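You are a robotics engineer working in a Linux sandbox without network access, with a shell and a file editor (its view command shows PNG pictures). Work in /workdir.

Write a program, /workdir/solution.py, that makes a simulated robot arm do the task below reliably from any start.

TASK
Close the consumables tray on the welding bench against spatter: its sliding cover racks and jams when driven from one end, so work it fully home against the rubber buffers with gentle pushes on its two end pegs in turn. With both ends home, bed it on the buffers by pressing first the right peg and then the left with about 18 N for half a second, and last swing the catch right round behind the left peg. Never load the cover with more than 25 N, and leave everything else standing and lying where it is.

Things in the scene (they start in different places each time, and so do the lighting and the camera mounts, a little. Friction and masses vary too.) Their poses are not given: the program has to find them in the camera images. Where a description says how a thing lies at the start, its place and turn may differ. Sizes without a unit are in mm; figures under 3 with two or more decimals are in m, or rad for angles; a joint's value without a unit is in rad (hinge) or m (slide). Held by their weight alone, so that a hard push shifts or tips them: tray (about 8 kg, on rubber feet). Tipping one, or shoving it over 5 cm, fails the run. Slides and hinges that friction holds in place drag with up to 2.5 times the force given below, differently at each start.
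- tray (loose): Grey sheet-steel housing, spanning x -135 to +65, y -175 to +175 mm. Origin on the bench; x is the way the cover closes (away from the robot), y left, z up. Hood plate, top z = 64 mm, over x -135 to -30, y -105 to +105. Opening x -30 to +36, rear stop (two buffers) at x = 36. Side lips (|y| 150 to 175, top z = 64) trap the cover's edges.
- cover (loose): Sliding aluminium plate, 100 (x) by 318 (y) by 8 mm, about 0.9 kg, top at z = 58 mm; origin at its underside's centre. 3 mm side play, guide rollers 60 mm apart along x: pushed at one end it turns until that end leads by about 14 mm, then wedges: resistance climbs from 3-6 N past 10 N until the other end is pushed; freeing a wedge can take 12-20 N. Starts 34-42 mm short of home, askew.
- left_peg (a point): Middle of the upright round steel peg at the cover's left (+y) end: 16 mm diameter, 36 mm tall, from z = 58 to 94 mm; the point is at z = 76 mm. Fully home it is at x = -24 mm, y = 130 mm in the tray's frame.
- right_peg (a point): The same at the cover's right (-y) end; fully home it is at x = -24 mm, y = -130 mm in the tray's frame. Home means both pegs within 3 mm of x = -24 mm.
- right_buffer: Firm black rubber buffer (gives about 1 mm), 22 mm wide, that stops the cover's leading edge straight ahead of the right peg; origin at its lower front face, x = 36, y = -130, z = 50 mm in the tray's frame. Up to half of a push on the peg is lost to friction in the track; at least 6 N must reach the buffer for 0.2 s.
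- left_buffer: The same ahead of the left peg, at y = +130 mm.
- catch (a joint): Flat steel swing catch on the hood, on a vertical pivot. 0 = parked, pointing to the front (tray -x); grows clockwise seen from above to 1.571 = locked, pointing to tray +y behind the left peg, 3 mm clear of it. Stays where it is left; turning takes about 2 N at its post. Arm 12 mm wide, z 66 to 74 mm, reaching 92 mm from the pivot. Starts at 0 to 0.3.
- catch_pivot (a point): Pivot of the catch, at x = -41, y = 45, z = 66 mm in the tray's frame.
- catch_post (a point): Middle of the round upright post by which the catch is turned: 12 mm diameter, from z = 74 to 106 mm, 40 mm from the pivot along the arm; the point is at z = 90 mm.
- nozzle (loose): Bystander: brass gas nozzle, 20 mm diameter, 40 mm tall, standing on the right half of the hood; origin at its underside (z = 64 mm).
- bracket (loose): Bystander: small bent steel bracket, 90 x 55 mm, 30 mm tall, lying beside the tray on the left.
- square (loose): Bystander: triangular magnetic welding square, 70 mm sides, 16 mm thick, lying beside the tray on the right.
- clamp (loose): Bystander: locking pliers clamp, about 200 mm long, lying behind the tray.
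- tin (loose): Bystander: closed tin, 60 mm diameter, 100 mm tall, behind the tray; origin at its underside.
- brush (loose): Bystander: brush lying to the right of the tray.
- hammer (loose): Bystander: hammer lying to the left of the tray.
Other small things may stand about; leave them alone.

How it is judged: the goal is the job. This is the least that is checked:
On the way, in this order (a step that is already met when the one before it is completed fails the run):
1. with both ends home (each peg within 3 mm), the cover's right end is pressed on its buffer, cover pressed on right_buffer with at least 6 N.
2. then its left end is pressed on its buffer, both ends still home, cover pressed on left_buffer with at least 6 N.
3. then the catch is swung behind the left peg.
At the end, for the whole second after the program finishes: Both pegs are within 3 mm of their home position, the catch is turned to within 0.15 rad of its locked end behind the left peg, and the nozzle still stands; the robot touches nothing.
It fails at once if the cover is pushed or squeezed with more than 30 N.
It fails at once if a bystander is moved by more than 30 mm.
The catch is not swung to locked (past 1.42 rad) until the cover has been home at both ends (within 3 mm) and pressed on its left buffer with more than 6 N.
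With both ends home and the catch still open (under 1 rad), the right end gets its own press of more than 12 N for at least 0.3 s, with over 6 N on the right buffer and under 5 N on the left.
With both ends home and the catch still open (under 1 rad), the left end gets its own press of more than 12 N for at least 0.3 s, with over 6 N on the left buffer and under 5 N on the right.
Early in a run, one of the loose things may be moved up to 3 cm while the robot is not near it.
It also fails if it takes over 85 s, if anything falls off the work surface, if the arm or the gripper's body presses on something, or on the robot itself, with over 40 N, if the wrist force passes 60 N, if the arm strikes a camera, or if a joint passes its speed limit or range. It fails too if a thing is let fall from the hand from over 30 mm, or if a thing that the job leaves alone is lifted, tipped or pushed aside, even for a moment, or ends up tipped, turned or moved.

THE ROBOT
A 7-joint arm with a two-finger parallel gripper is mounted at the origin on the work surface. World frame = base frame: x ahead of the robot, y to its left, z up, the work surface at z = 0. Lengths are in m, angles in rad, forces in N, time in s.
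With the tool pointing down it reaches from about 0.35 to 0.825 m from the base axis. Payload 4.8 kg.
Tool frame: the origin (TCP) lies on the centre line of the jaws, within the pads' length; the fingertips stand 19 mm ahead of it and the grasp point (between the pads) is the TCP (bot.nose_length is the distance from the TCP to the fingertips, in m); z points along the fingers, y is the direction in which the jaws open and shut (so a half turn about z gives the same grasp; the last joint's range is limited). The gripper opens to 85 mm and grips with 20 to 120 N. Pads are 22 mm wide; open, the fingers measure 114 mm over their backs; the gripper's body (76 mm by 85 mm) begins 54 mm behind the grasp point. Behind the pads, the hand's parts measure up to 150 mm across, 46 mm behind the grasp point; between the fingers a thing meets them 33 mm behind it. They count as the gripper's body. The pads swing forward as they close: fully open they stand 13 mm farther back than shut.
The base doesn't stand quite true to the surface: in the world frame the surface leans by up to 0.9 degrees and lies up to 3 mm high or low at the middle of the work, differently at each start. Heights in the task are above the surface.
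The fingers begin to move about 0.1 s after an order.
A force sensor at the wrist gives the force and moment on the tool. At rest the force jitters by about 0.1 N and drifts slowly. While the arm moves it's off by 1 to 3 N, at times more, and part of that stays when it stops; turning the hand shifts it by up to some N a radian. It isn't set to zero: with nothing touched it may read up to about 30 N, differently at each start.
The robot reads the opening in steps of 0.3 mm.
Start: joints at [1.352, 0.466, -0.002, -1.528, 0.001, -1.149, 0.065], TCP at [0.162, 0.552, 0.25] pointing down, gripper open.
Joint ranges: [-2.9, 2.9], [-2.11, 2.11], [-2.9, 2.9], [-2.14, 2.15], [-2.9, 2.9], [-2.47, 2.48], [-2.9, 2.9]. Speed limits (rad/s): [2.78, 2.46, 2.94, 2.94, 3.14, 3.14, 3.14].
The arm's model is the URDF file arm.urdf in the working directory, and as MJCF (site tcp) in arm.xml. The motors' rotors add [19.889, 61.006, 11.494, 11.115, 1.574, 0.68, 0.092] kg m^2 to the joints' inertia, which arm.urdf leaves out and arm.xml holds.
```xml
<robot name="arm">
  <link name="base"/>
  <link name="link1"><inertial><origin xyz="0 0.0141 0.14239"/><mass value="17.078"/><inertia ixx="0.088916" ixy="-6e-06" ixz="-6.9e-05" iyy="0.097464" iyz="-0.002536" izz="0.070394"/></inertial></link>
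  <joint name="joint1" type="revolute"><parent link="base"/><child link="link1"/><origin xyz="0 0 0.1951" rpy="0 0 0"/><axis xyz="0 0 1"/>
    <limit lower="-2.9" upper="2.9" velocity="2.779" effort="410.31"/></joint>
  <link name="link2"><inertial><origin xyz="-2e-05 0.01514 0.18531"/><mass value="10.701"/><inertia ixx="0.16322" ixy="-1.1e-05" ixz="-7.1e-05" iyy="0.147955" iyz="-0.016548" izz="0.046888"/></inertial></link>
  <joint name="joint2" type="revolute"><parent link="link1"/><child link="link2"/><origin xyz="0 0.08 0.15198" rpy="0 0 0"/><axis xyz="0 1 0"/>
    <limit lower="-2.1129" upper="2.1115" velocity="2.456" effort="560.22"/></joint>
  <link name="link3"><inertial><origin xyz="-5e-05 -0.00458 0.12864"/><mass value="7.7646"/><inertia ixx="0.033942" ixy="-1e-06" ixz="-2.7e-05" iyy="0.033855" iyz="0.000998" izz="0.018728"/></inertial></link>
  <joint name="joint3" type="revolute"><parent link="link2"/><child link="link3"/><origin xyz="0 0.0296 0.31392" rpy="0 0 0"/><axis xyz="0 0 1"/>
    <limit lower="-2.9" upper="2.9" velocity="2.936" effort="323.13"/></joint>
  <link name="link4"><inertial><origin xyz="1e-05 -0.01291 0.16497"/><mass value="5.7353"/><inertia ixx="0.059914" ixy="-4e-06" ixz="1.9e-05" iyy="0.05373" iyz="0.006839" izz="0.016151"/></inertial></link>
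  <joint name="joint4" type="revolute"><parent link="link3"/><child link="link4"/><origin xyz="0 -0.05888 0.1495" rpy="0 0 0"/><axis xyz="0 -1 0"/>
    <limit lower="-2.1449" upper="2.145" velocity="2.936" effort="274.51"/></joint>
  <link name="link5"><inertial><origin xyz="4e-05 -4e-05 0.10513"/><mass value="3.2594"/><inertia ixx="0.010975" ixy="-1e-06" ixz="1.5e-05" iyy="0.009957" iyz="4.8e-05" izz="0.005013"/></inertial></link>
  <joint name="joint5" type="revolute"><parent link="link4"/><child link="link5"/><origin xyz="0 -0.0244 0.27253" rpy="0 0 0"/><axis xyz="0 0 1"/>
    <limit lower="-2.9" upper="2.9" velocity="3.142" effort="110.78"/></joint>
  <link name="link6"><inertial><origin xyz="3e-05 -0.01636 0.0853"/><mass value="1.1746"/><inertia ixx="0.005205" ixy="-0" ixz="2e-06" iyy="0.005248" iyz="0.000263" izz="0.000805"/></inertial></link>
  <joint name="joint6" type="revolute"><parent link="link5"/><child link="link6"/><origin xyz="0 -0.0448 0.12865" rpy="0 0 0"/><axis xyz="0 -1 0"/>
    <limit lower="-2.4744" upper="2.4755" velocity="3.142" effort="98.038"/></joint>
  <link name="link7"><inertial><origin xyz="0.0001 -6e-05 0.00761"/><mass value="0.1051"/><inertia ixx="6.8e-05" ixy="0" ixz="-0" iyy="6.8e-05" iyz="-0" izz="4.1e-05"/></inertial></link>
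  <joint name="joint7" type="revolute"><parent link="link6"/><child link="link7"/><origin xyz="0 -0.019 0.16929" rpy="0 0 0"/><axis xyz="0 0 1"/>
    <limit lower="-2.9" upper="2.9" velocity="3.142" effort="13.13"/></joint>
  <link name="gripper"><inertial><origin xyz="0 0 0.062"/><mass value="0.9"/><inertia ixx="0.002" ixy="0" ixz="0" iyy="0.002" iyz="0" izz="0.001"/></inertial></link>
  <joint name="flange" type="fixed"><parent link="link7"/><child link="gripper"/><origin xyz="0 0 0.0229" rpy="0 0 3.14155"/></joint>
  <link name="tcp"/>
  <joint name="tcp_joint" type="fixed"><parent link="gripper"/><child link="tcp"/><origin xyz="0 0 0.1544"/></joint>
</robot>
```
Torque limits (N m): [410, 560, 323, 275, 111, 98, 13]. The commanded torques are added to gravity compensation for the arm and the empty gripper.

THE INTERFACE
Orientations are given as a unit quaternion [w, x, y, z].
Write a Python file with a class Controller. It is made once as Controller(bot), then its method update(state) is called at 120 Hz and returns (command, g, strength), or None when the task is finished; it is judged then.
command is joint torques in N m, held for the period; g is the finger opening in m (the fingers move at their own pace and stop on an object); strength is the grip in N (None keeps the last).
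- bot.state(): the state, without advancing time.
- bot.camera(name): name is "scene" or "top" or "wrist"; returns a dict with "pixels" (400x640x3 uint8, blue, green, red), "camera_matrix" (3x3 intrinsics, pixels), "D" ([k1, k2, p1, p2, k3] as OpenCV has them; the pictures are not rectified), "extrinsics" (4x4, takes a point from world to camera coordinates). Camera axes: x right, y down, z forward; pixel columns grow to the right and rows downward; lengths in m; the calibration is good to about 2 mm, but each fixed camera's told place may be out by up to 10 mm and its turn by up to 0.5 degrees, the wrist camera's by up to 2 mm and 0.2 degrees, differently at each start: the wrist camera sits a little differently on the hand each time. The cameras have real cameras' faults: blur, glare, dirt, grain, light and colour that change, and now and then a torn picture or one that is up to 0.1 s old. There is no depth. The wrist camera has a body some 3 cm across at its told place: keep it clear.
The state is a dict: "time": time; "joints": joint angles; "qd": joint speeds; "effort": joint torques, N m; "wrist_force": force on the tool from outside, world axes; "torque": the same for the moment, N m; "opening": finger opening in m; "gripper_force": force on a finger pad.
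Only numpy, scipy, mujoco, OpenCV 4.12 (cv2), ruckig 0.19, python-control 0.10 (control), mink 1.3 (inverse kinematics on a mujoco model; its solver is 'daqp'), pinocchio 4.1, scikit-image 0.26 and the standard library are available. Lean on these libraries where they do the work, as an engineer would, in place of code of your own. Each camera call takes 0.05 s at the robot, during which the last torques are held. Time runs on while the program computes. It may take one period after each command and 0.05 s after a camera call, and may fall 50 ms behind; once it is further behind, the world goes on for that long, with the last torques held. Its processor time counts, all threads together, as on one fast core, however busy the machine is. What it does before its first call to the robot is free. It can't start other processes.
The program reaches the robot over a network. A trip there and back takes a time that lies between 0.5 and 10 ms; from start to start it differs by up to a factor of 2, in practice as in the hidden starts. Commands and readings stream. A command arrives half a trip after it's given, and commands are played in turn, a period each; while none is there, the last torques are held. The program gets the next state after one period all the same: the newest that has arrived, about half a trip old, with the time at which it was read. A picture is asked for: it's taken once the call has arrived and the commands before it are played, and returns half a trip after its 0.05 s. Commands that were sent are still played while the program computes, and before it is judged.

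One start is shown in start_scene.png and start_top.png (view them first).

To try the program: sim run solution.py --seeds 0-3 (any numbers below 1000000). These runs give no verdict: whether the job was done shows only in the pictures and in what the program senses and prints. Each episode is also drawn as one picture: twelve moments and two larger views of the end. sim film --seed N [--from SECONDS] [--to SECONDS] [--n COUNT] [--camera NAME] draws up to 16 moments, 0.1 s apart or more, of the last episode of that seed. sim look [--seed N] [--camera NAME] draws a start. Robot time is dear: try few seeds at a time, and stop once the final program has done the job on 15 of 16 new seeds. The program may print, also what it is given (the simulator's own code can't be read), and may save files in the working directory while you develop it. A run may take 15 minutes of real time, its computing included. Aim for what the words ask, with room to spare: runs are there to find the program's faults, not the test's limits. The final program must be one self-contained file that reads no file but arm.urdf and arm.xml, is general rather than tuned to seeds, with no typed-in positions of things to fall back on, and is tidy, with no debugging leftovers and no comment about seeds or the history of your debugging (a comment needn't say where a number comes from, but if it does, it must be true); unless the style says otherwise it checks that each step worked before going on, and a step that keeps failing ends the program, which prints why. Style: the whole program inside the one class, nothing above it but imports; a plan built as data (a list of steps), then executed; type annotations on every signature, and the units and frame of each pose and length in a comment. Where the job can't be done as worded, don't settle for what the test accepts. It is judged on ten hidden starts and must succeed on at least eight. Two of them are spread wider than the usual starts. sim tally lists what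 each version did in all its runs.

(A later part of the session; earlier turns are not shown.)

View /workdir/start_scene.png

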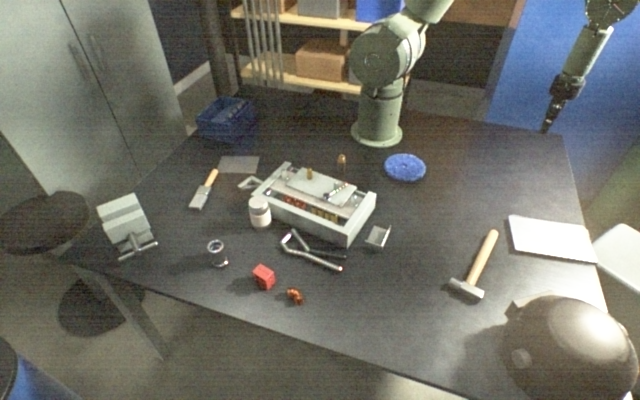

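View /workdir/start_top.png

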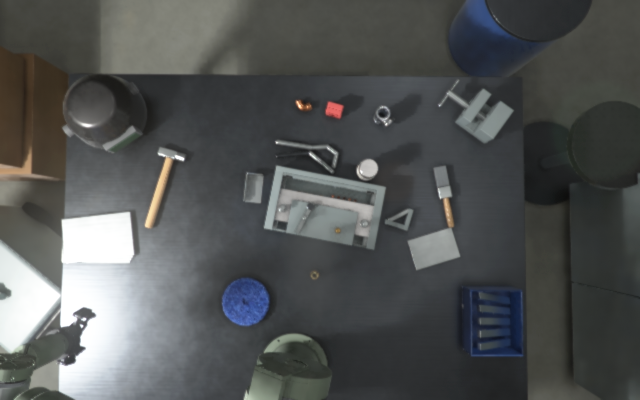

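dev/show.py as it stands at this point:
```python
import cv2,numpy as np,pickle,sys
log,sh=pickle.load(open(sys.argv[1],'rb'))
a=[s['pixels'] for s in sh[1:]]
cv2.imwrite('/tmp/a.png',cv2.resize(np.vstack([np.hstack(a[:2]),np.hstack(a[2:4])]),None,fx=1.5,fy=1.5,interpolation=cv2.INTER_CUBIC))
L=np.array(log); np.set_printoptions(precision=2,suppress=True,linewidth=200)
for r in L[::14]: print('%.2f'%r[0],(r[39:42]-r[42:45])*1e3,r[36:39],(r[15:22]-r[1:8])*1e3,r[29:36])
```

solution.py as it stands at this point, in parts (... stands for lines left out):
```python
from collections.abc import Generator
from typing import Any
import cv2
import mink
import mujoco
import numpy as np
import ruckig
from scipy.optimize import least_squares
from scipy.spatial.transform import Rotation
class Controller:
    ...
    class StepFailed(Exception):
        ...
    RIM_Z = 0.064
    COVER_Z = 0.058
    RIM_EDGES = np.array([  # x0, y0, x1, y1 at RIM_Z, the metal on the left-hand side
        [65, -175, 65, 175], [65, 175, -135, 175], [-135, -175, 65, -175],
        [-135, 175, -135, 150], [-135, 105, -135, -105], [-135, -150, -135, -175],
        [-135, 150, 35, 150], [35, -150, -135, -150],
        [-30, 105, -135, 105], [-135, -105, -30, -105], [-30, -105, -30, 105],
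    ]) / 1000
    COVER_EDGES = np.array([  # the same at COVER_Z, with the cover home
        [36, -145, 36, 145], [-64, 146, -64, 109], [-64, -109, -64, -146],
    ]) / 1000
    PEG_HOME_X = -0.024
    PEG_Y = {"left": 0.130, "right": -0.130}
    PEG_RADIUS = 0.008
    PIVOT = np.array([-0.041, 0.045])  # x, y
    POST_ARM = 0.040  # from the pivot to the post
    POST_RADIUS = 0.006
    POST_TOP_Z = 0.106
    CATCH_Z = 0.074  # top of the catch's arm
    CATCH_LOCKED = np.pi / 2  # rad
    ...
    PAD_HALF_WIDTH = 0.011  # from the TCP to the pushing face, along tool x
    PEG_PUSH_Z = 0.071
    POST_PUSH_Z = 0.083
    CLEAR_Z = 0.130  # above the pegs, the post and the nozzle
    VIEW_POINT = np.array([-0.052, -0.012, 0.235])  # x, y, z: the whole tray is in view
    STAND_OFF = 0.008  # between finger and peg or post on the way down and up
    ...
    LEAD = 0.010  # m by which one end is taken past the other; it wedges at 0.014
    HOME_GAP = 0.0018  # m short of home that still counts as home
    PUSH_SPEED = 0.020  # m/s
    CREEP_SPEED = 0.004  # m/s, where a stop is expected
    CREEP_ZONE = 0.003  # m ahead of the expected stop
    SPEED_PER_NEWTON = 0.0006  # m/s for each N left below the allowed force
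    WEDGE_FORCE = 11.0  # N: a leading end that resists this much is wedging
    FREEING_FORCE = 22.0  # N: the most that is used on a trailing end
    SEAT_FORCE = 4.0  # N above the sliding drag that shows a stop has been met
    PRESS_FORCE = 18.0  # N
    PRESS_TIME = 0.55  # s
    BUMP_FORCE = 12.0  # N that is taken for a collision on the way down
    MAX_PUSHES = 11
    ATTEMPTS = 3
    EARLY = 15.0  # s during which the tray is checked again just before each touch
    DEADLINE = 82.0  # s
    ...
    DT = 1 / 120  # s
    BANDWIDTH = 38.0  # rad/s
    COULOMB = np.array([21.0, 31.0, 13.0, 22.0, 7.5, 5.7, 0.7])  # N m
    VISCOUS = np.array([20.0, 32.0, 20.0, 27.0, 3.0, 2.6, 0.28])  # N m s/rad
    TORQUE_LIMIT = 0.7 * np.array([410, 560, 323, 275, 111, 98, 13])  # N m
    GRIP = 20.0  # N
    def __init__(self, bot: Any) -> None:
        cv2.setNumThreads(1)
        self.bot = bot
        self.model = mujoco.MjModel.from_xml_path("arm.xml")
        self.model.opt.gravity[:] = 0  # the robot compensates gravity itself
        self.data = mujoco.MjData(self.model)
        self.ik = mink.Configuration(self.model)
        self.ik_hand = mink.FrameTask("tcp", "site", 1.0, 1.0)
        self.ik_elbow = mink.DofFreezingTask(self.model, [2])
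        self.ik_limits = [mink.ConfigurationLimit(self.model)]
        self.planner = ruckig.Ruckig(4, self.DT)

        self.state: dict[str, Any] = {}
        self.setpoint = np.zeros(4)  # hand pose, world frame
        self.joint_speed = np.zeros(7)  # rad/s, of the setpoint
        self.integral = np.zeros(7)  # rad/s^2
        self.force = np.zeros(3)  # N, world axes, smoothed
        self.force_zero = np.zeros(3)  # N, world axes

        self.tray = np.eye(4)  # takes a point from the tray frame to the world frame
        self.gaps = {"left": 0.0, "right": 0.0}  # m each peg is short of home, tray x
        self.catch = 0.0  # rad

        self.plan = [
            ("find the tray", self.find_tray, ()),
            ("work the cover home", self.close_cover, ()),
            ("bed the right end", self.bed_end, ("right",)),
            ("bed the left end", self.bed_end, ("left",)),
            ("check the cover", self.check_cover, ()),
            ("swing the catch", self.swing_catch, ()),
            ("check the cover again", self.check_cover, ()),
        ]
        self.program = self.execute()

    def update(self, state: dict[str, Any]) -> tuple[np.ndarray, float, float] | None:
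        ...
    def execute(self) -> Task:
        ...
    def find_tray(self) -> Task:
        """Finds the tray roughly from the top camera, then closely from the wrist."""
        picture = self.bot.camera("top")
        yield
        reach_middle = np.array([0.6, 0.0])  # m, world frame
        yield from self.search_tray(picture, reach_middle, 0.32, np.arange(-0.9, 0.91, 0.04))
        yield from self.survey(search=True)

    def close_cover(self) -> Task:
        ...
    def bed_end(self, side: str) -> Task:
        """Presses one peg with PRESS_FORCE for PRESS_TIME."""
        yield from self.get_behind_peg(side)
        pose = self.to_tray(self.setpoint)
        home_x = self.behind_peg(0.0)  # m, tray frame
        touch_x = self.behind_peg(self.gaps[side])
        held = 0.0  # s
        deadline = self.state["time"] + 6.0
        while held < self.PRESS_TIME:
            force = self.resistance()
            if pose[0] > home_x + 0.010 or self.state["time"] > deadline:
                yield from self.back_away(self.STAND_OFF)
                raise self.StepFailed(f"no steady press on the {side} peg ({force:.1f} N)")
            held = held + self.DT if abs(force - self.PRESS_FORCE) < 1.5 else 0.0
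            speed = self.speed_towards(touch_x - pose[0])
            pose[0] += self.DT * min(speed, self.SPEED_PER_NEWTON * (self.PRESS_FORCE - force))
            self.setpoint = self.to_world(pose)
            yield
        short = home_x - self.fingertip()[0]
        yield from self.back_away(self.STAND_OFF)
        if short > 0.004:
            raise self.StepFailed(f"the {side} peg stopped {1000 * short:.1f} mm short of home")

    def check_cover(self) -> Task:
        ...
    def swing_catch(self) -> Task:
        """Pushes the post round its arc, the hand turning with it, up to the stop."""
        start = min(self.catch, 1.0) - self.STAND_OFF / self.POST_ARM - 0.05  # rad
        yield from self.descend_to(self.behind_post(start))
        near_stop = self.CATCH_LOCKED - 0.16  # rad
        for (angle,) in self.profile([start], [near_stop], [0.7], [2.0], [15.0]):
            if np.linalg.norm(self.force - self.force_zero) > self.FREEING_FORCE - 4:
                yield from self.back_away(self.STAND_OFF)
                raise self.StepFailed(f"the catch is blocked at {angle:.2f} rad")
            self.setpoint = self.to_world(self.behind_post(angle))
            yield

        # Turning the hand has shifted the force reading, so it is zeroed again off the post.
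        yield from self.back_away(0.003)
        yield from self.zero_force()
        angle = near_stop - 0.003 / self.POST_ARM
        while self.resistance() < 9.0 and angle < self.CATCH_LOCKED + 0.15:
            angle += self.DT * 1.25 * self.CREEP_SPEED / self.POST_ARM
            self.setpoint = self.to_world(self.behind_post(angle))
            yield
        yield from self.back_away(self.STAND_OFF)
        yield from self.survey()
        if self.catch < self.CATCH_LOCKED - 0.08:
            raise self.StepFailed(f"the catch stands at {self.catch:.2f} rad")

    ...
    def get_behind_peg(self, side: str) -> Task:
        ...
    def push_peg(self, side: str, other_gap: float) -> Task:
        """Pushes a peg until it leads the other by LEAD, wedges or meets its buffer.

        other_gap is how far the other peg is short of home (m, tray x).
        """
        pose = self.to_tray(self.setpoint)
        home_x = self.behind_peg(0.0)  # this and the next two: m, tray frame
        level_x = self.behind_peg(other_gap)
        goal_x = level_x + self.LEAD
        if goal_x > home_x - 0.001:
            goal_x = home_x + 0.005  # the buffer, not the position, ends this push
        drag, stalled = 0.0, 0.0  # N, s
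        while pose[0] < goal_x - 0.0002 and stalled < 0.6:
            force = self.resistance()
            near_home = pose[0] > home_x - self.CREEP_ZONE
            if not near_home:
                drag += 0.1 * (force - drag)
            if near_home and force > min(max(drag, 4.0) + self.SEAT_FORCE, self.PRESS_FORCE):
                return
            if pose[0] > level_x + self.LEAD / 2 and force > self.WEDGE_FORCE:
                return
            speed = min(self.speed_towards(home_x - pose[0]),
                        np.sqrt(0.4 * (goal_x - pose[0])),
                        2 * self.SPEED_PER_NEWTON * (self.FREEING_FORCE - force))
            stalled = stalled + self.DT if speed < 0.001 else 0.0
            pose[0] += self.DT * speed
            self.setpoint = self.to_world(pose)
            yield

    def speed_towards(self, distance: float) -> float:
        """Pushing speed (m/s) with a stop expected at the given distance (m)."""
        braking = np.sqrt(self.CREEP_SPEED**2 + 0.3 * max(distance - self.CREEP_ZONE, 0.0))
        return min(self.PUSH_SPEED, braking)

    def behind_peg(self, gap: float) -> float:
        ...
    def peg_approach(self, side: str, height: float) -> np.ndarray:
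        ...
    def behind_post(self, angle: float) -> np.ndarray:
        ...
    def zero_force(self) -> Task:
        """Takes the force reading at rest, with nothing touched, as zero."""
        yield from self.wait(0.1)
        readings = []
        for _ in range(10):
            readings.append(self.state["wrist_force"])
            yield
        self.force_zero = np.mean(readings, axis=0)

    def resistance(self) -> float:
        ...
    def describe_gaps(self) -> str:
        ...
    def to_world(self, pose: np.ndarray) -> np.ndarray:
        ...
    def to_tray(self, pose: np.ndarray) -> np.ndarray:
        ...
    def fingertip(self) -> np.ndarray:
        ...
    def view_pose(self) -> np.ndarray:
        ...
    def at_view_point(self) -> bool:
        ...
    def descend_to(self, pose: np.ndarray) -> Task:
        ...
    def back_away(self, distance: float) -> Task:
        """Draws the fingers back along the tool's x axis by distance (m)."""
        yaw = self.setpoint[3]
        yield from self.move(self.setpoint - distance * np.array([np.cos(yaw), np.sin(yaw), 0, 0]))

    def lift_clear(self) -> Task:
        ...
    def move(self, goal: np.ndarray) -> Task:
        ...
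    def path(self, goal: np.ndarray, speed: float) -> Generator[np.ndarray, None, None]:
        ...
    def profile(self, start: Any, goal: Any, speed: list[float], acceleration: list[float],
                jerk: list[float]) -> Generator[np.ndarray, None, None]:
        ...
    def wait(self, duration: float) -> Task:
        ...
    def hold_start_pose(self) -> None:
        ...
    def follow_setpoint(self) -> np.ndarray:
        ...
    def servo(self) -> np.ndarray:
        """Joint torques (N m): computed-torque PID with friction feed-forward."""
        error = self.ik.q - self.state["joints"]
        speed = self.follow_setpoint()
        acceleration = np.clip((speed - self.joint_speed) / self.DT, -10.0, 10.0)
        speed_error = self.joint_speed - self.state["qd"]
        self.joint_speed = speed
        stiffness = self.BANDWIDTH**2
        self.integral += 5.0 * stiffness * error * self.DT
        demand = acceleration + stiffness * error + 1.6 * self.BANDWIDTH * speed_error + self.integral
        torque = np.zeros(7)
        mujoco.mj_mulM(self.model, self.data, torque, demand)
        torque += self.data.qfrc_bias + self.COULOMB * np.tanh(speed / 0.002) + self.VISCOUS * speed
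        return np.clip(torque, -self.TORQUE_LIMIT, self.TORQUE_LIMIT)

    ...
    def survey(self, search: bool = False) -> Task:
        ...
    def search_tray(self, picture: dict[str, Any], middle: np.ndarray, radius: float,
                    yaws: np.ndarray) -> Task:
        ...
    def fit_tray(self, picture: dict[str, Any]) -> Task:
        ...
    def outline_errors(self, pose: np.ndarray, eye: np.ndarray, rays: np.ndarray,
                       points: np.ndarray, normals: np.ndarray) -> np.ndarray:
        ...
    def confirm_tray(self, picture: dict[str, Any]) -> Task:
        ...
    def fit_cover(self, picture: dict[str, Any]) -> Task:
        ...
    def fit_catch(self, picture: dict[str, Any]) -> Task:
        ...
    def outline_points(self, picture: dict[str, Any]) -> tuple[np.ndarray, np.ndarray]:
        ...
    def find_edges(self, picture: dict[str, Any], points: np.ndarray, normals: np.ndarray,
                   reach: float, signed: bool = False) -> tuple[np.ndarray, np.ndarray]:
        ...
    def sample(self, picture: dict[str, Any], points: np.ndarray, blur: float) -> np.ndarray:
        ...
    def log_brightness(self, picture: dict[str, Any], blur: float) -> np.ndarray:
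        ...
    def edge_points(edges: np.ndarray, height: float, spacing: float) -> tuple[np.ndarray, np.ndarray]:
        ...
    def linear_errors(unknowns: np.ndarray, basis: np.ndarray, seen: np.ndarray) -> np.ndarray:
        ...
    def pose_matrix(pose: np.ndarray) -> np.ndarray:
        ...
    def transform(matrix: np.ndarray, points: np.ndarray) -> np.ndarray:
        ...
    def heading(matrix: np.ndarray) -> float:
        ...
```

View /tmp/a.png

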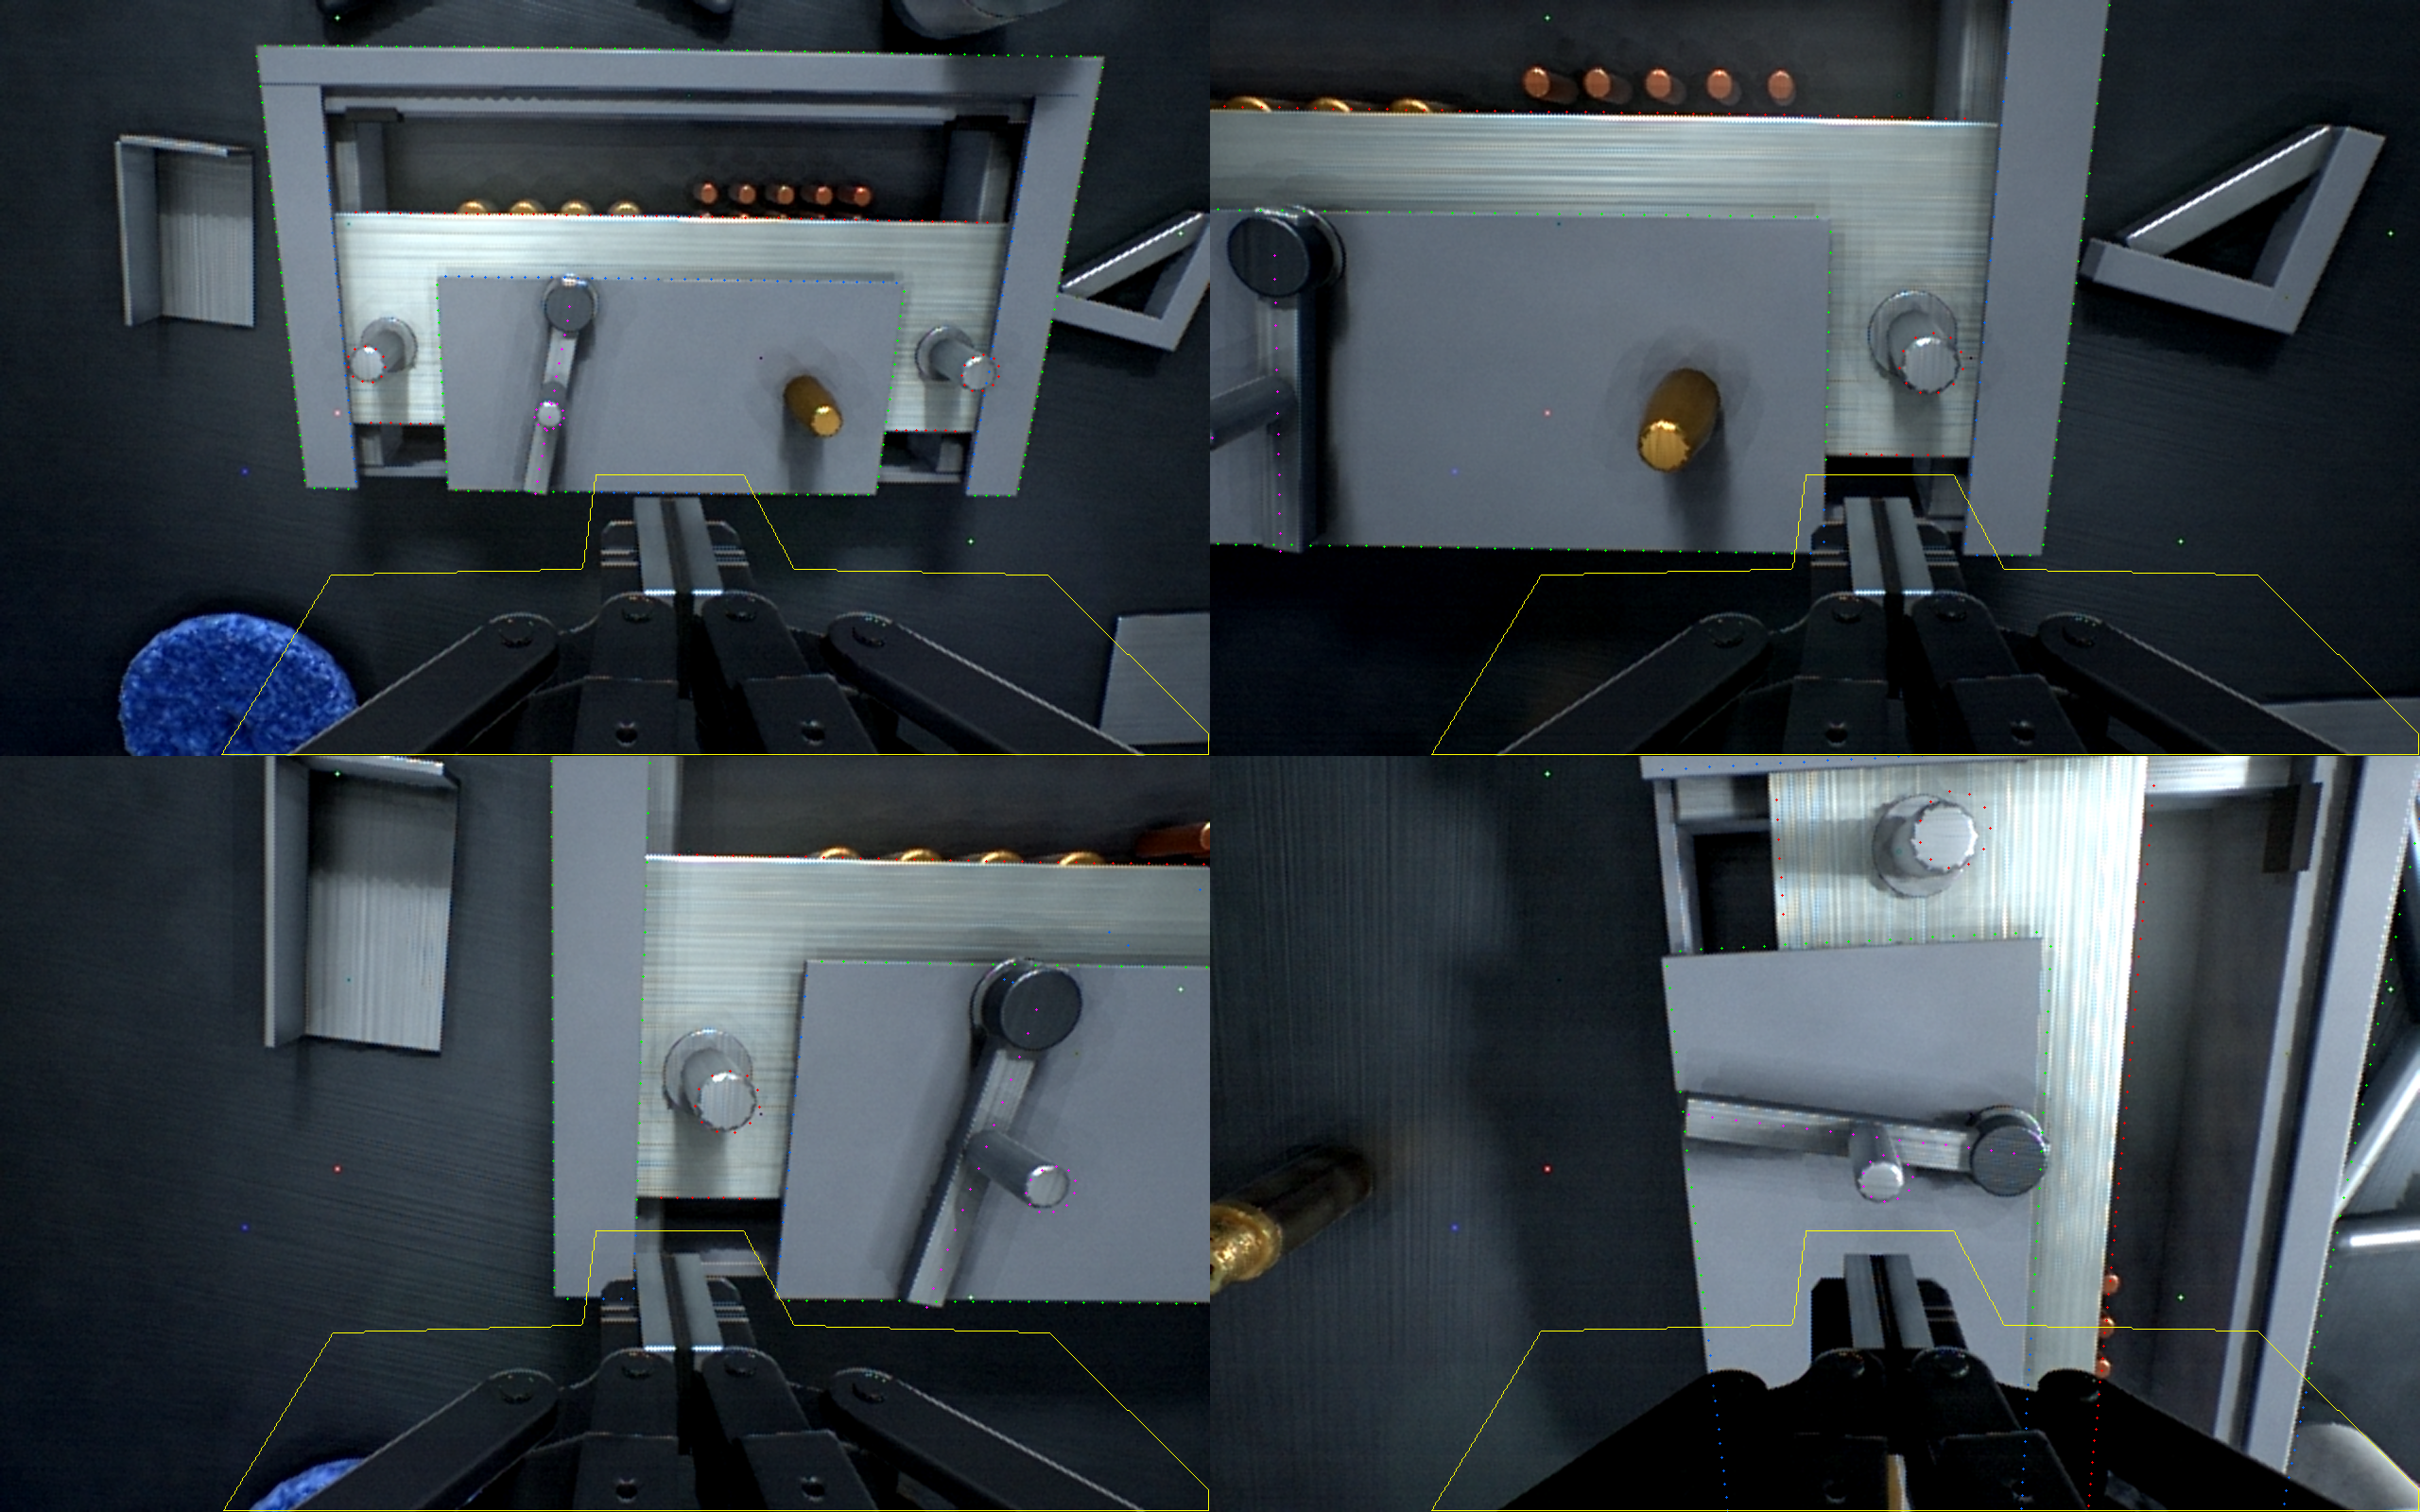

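```bash
cd /workdir; cat > dev/tail.py <<'E'

import pickle as _pk, time as _tm
_Base=Controller
class _Bot:
    def __init__(s,b,c): s.b=b; s.c=c; s.nose_length=b.nose_length
    def camera(s,n):
        p=s.b.camera(n); s.c.shots.append(dict(p,q=s.c.state['joints'],t=s.c.state['time'],tray=s.c.tray.copy(),name=n)); return p
class Controller(_Base):
    def __init__(s,bot):
        s.shots=[]; s.log=[]; super().__init__(_Bot(bot,s))
    def update(s,st):
        r=super().update(st)
        if r is None:
            n=f'data/r_{_tm.time():.1f}.pkl'; _pk.dump((s.log,s.shots),open(n,'wb')); print(n); return r
        s.log.append(np.r_[st['time'],st['joints'],st['qd'],s.ik.q,s.joint_speed,r[0],st['wrist_force'],s.data.site_xpos[0],s.setpoint,s.resistance(),s.fingertip(),s.force_zero])
        return r
    def fit_catch(s,p):
        yield from super().fit_catch(p)
        print('%.1f tray'%s.state['time'],np.round(s.tray[:3,3]*1e3,1),np.round(s.tray[2,:2],3),'%.3f'%s.heading(s.tray),'L %.1f R %.1f catch %.2f'%(s.gaps['left']*1e3,s.gaps['right']*1e3,s.catch))
    def zero_force(s):
        yield from super().zero_force(); s.i0=len(s.log)
    def back_away(s,d):
        f=np.array(s.log[s.i0:]); t=s.fingertip()*1e3
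        print('   %.1f end gap %.1f y %.1f z %.1f F %.1f max %.1f'%(s.state['time'],-43-t[0],t[1],t[2],s.resistance(),f[:,46].max() if len(f) else 0), 'Fvec',np.round(s.force-s.force_zero,1))
        yield from super().back_away(d)
E
cat > dev/go.sh <<'E'
cd /workdir; cat solution.py dev/tail.py > dev/logged.py; sim run dev/logged.py --seeds $1
E
cat > dev/plot.py <<'E'
import numpy as np,pickle,sys,matplotlib; matplotlib.use('Agg'); import matplotlib.pyplot as plt
fs=sys.argv[1:]; fig,ax=plt.subplots(3*len(fs),1,figsize=(22,10 if len(fs)==1 else 6*len(fs)),sharex=True)
for k,f in enumerate(fs):
    L=np.array(pickle.load(open(f,'rb'))[0]); t=L[:,0]; a=ax[3*k:]; low=np.where(L[:,49]<.1,1,np.nan)
    a[0].plot(t,L[:,46]*low,'k'); a[0].plot(t,(L[:,36:39]-L[:,50:53])*low[:,None],lw=.5)
    a[1].plot(t,(-.043-L[:,47])*1e3*low); a[2].plot(t[1:],(L[1:,39:42]-L[:-1,42:45])*1e3); a[2].set_ylim(-2,2)
for a in ax: a.grid()
plt.tight_layout(); plt.savefig('/tmp/a.png',dpi=90)
E
sed -i 's/reach_middle, 0.32,/reach_middle, 0.27,/' solution.py; bash dev/go.sh 1; python dev/plot.py $(ls data/r_*|tail -1)
```

View /tmp/a.png

```text
seed 1: ran (44.83 s)
  peaks (forces smoothed over 0.04 s; joint_speed as a share of its limit): {'wrist_N': 24.4, 'joint_speed': 0.55}
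  printed:
    2.5 tray [580.7 -22.3   0.9] [-0.015  0.004] 0.225 L 38.6 R 39.0 catch 0.17
       5.1 end gap 28.5 y -130.2 z 71.0 F 1.9 max 2.8 Fvec [-1.5 -1.8  0.4]
    6.7 tray [580.7 -22.2   1. ] [-0.014  0.004] 0.225 L 37.2 R 27.9 catch 0.18
       9.7 end gap 17.7 y 129.9 z 71.0 F 1.4 max 2.5 Fvec [-1.6  0.8 -0.2]
    11.3 tray [580.7 -22.3   0.9] [-0.015  0.004] 0.226 L 17.4 R 25.5 catch 0.18
       14.2 end gap 7.3 y -130.2 z 71.0 F 1.3 max 2.2 Fvec [-0.8 -2.2  0.7]
    15.7 tray [580.7 -22.2   0.9] [-0.015  0.004] 0.226 L 15.3 R 6.7 catch 0.19
       19.2 end gap -0.6 y 130.0 z 71.0 F 8.3 max 8.0 Fvec [-8.7  0.9  2. ]
    20.8 tray [580.7 -22.3   0.9] [-0.015  0.004] 0.225 L -0.2 R 4.8 catch 0.18
       23.6 end gap -0.3 y -130.0 z 71.0 F 8.0 max 7.7 Fvec [-7.2 -4.4  2.9]
    25.2 tray [580.7 -22.2   0.9] [-0.015  0.005] 0.226 L 0.0 R -0.0 catch 0.18
       28.7 end gap -0.6 y -129.9 z 70.9 F 19.1 max 19.0 Fvec [-17.1 -10.8   5.2]
       33.3 end gap -0.9 y 129.9 z 71.0 F 18.3 max 18.4 Fvec [-17.8  -4.    5.7]
    35.0 tray [580.7 -22.2   1. ] [-0.015  0.004] 0.226 L 0.0 R -0.0 catch 0.18
       39.6 end gap 20.9 y 81.7 z 83.0 F 3.9 max 4.9 Fvec [-2.9 -3.4  0.3]
       42.0 end gap 14.3 y 85.1 z 83.0 F 9.3 max 8.9 Fvec [-9.1 -1.9  1.3]
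    43.5 tray [580.6 -22.2   0.9] [-0.015  0.004] 0.226 L 0.0 R -0.0 catch 1.58
    Done: pegs left 0.0 mm and right -0.0 mm short of home, catch at 1.58 rad.
    data/r_1799217548.3.pkl
seed 1 drawn, picture: /workdir/pics/film_5_1.png
1 run
```

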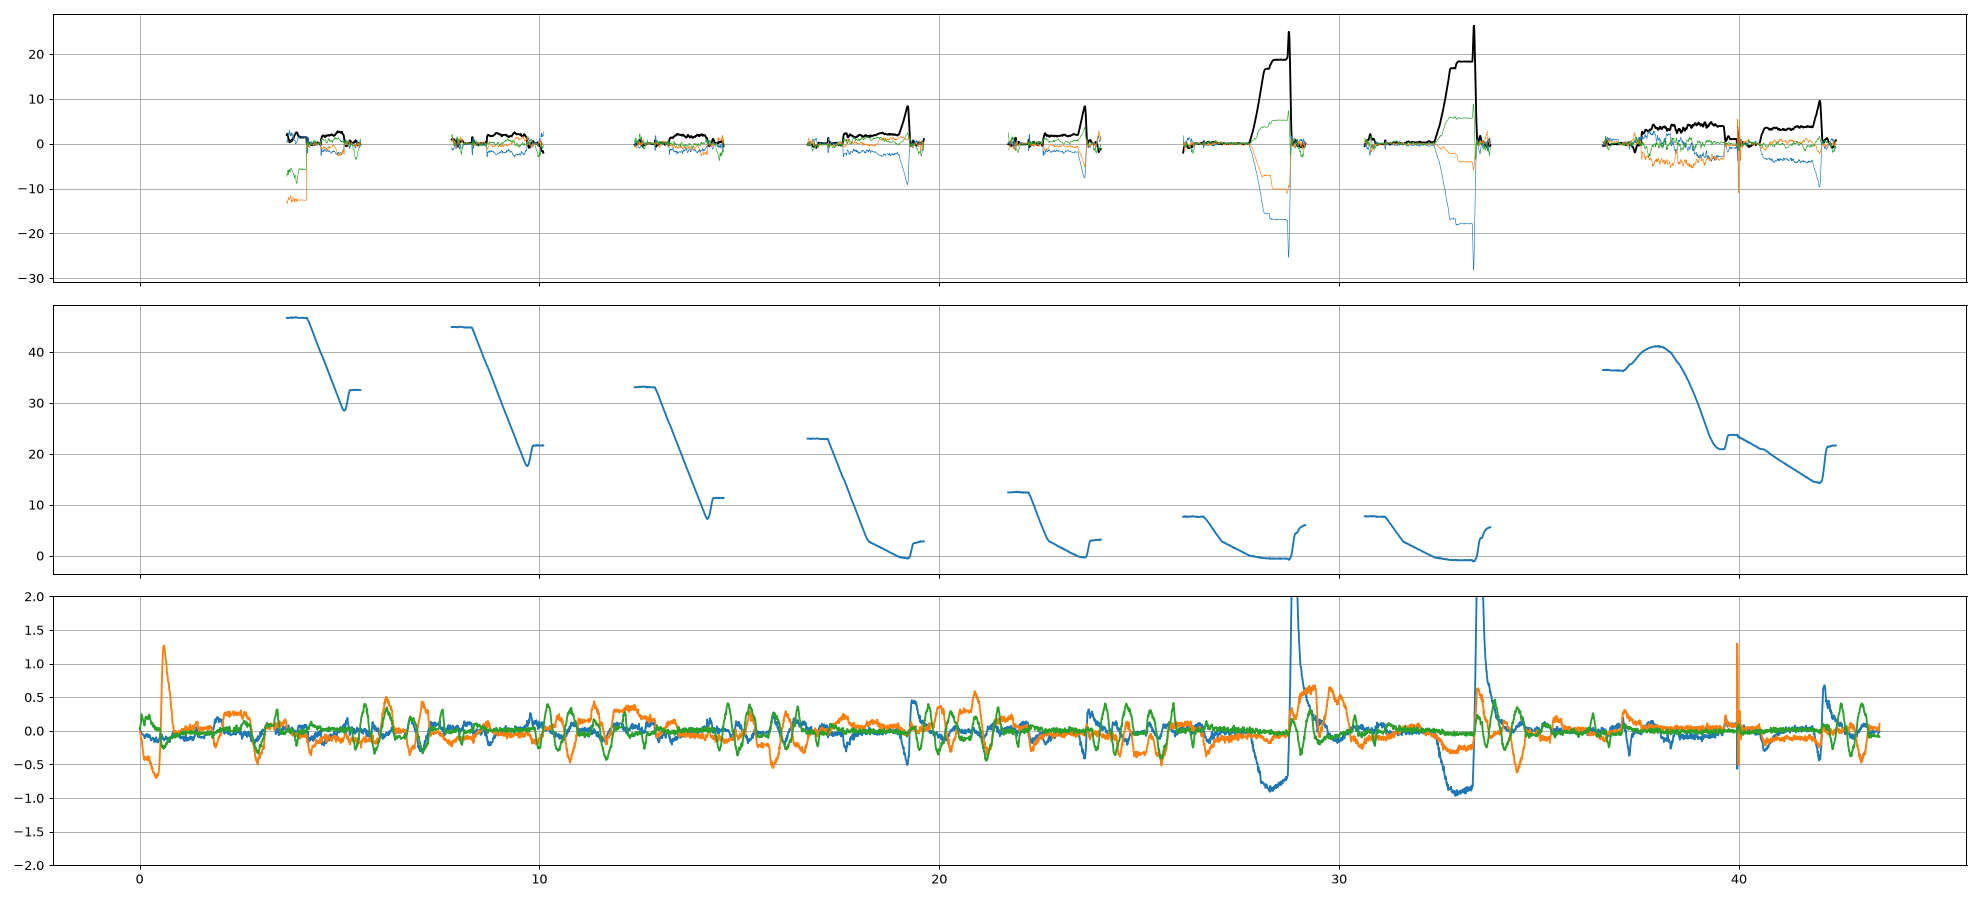

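```bash
cd /workdir; python - <<'E'
s=open('solution.py').read()
def rep(a,b,n=1):
    global s
    assert s.count(a)==n,(a,s.count(a)); s=s.replace(a,b)
rep("""        self.planner = ruckig.Ruckig(4, self.DT)
""","")
rep("""        self.force_zero = np.zeros(3)  # N, world axes
""","""        self.force_zero = np.zeros(3)  # N, world axes
        self.pushing = False  # whether force_zero is fresh and a contact is expected
        self.feed = 0.0  # m/s at which the fingers advance in a push
""")
rep("""            pose[0] += self.DT * min(speed, self.SPEED_PER_NEWTON * (self.PRESS_FORCE - force))
""","""            pose[0] += self.advance(min(speed, self.SPEED_PER_NEWTON * (self.PRESS_FORCE - force)))
""")
rep("""            pose[0] += self.DT * speed
""","""            pose[0] += self.advance(speed)
""")
rep("""    def speed_towards(""",'''    def advance(self, speed: float) -> float:
        """This period's travel (m) at the wanted speed (m/s), reached gradually."""
        self.feed = min(speed, self.feed + 0.15 * self.DT)
        return self.feed * self.DT

    def speed_towards(''')
rep("""        self.force_zero = np.mean(readings, axis=0)
""","""        self.force_zero = np.mean(readings, axis=0)
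        self.pushing, self.feed = True, 0.0
""")
rep('''        """Draws the fingers back along the tool's x axis by distance (m)."""
        yaw = self.setpoint[3]
        yield from self.move(self.setpoint - distance * np.array([np.cos(yaw), np.sin(yaw), 0, 0]))
''','''        """Eases off the load, then draws the fingers back along tool x by distance (m)."""
        back = -np.array([np.cos(self.setpoint[3]), np.sin(self.setpoint[3]), 0.0, 0.0])
        self.feed = 0.0
        for _ in range(round(0.5 / self.DT)):
            if self.resistance() < 3.0:
                break
            self.setpoint = self.setpoint + back * self.advance(self.CREEP_SPEED)
            yield
        self.pushing = False
        yield from self.move(self.setpoint + distance * back)
''')
rep("""        yield from self.back_away(0.003)
        yield from self.zero_force()
        angle = near_stop - 0.003 / self.POST_ARM
""","""        angle = near_stop - 0.06
        self.pushing = False
        yield from self.move(self.to_world(self.behind_post(angle)))
        yield from self.zero_force()
""")
rep("angle += self.DT * 1.25 * self.CREEP_SPEED / self.POST_ARM","angle += self.advance(1.25 * self.CREEP_SPEED) / self.POST_ARM")
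rep("""        return np.clip(torque,""","""        if self.pushing:
            jacobian = np.zeros((3, 7))
            mujoco.mj_jacSite(self.model, self.data, jacobian, None, 0)
            torque -= jacobian.T @ (self.force - self.force_zero)
        return np.clip(torque,""")
rep("computed-torque PID with friction feed-forward.","computed-torque PID, with friction and contact force fed forward.")
open('solution.py','w').write(s)
E
cat >> dev/tail.py <<'E'
        L=np.array(s.log[s.i0:]); print('      peak |F| %.1f'%np.linalg.norm(L[:,36:39]-L[:,50:53],axis=1).max())
E
bash dev/go.sh 2-3; python dev/plot.py $(ls data/r_*|tail -2)
```

View /tmp/a.png

```text
seed 2: ran (46.44 s)
  peaks (forces smoothed over 0.04 s; joint_speed as a share of its limit): {'wrist_N': 25.02, 'joint_speed': 0.55}
  printed:
    2.5 tray [631.7  -2.7   0.9] [0.003 0.006] 0.196 L 37.8 R 36.4 catch 0.27
       5.2 end gap 26.5 y 129.8 z 71.0 F 2.0 max 2.8 Fvec [-2.2  1.1 -0.5]
          peak |F| 3.6
    6.8 tray [631.7  -2.8   0.9] [0.002 0.007] 0.196 L 26.9 R 35.1 catch 0.28
       9.8 end gap 17.1 y -130.0 z 71.0 F 1.8 max 2.9 Fvec [-1.4 -2.3 -0.5]
          peak |F| 3.9
    11.3 tray [631.7  -2.8   0.9] [0.002 0.007] 0.196 L 24.9 R 18.1 catch 0.28
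       14.3 end gap 8.1 y 129.8 z 71.0 F 1.9 max 2.8 Fvec [-2.2  1.6 -0. ]
          peak |F| 3.8
    15.9 tray [631.7  -2.8   0.9] [0.002 0.006] 0.196 L 8.6 R 16.0 catch 0.27
       19.4 end gap -0.6 y -130.1 z 71.0 F 8.2 max 7.6 Fvec [-7.5 -4.4  2.9]
          peak |F| 10.1
    21.1 tray [631.7  -2.8   1. ] [0.002 0.007] 0.196 L 6.7 R 0.2 catch 0.27
       24.3 end gap -0.8 y 129.8 z 71.0 F 8.6 max 7.7 Fvec [-8.4 -1.6  3. ]
          peak |F| 10.3
    26.0 tray [631.7  -2.8   0.9] [0.002 0.007] 0.196 L -0.0 R -0.0 catch 0.28
       29.6 end gap -1.1 y -130.2 z 71.0 F 18.3 max 18.3 Fvec [-18.1  -3.    3.7]
          peak |F| 24.6
       34.5 end gap -1.0 y 129.8 z 70.9 F 18.3 max 18.3 Fvec [-18.   -3.1   4.2]
          peak |F| 26.3
    36.5 tray [631.7  -2.8   0.9] [0.002 0.007] 0.196 L 0.0 R -0.0 catch 0.28
       43.4 end gap 14.2 y 85.4 z 83.0 F 9.6 max 8.8 Fvec [-9.7 -0.1  2.2]
          peak |F| 11.2
    45.1 tray [631.7  -2.8   0.9] [0.001 0.006] 0.196 L -0.0 R -0.0 catch 1.56
    Done: pegs left -0.0 mm and right -0.0 mm short of home, catch at 1.56 rad.
    data/r_1799217815.7.pkl
seed 3: ran (45.63 s)
  peaks (forces smoothed over 0.04 s; joint_speed as a share of its limit): {'wrist_N': 24.12, 'joint_speed': 0.56}
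  printed:
    2.8 tray [ 6.108e+02 -1.142e+02 -1.000e-01] [0.011 0.002] 0.042 L 39.9 R 42.3 catch 0.06
       5.5 end gap 30.2 y -130.1 z 71.0 F 1.5 max 2.2 Fvec [-1.5 -1.6  0.1]
          peak |F| 3.1
    7.0 tray [ 6.108e+02 -1.143e+02 -1.000e-01] [0.011 0.004] 0.042 L 38.0 R 28.9 catch 0.06
       10.1 end gap 19.3 y 130.0 z 71.0 F 1.4 max 2.3 Fvec [-1.5  1.8 -0. ]
          peak |F| 3.4
    11.7 tray [ 6.107e+02 -1.142e+02 -1.000e-01] [0.011 0.004] 0.042 L 18.2 R 26.7 catch 0.06
       14.7 end gap 8.5 y -130.1 z 71.0 F 1.8 max 3.1 Fvec [-1.8 -1.4 -0.1]
          peak |F| 3.7
    16.2 tray [ 6.108e+02 -1.142e+02 -1.000e-01] [0.011 0.004] 0.042 L 16.1 R 7.8 catch 0.06
       19.6 end gap 0.7 y 130.0 z 71.0 F 8.2 max 7.5 Fvec [-8.3  3.2  1.2]
          peak |F| 10.2
    21.3 tray [ 610.7 -114.2   -0. ] [0.011 0.003] 0.042 L 0.0 R 5.6 catch 0.06
       24.0 end gap 0.8 y -130.1 z 71.0 F 8.3 max 7.5 Fvec [-8.2 -1.1  2.3]
          peak |F| 9.8
    25.7 tray [ 6.107e+02 -1.142e+02 -1.000e-01] [0.011 0.003] 0.042 L -0.1 R -0.2 catch 0.06
       28.9 end gap 0.6 y -130.0 z 70.9 F 18.0 max 18.0 Fvec [-18.    0.2   3.8]
          peak |F| 19.3
       33.5 end gap 0.4 y 130.0 z 71.0 F 17.7 max 17.8 Fvec [-17.8   0.8   3. ]
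          peak |F| 25.4
    35.5 tray [ 6.107e+02 -1.142e+02 -1.000e-01] [0.011 0.003] 0.042 L -0.1 R -0.1 catch 0.06
       42.7 end gap 15.6 y 84.7 z 83.0 F 9.7 max 8.9 Fvec [-9.5 -3.9  1.4]
          peak |F| 11.5
    44.3 tray [ 6.107e+02 -1.142e+02 -1.000e-01] [0.01  0.002] 0.042 L -0.0 R -0.1 catch 1.56
    Done: pegs left -0.0 mm and right -0.1 mm short of home, catch at 1.56 rad.
    data/r_1799217810.0.pkl
seed 2 drawn, picture: /workdir/pics/film_7_2.png
seed 3 drawn, picture: /workdir/pics/film_7_3.png
2 run
```

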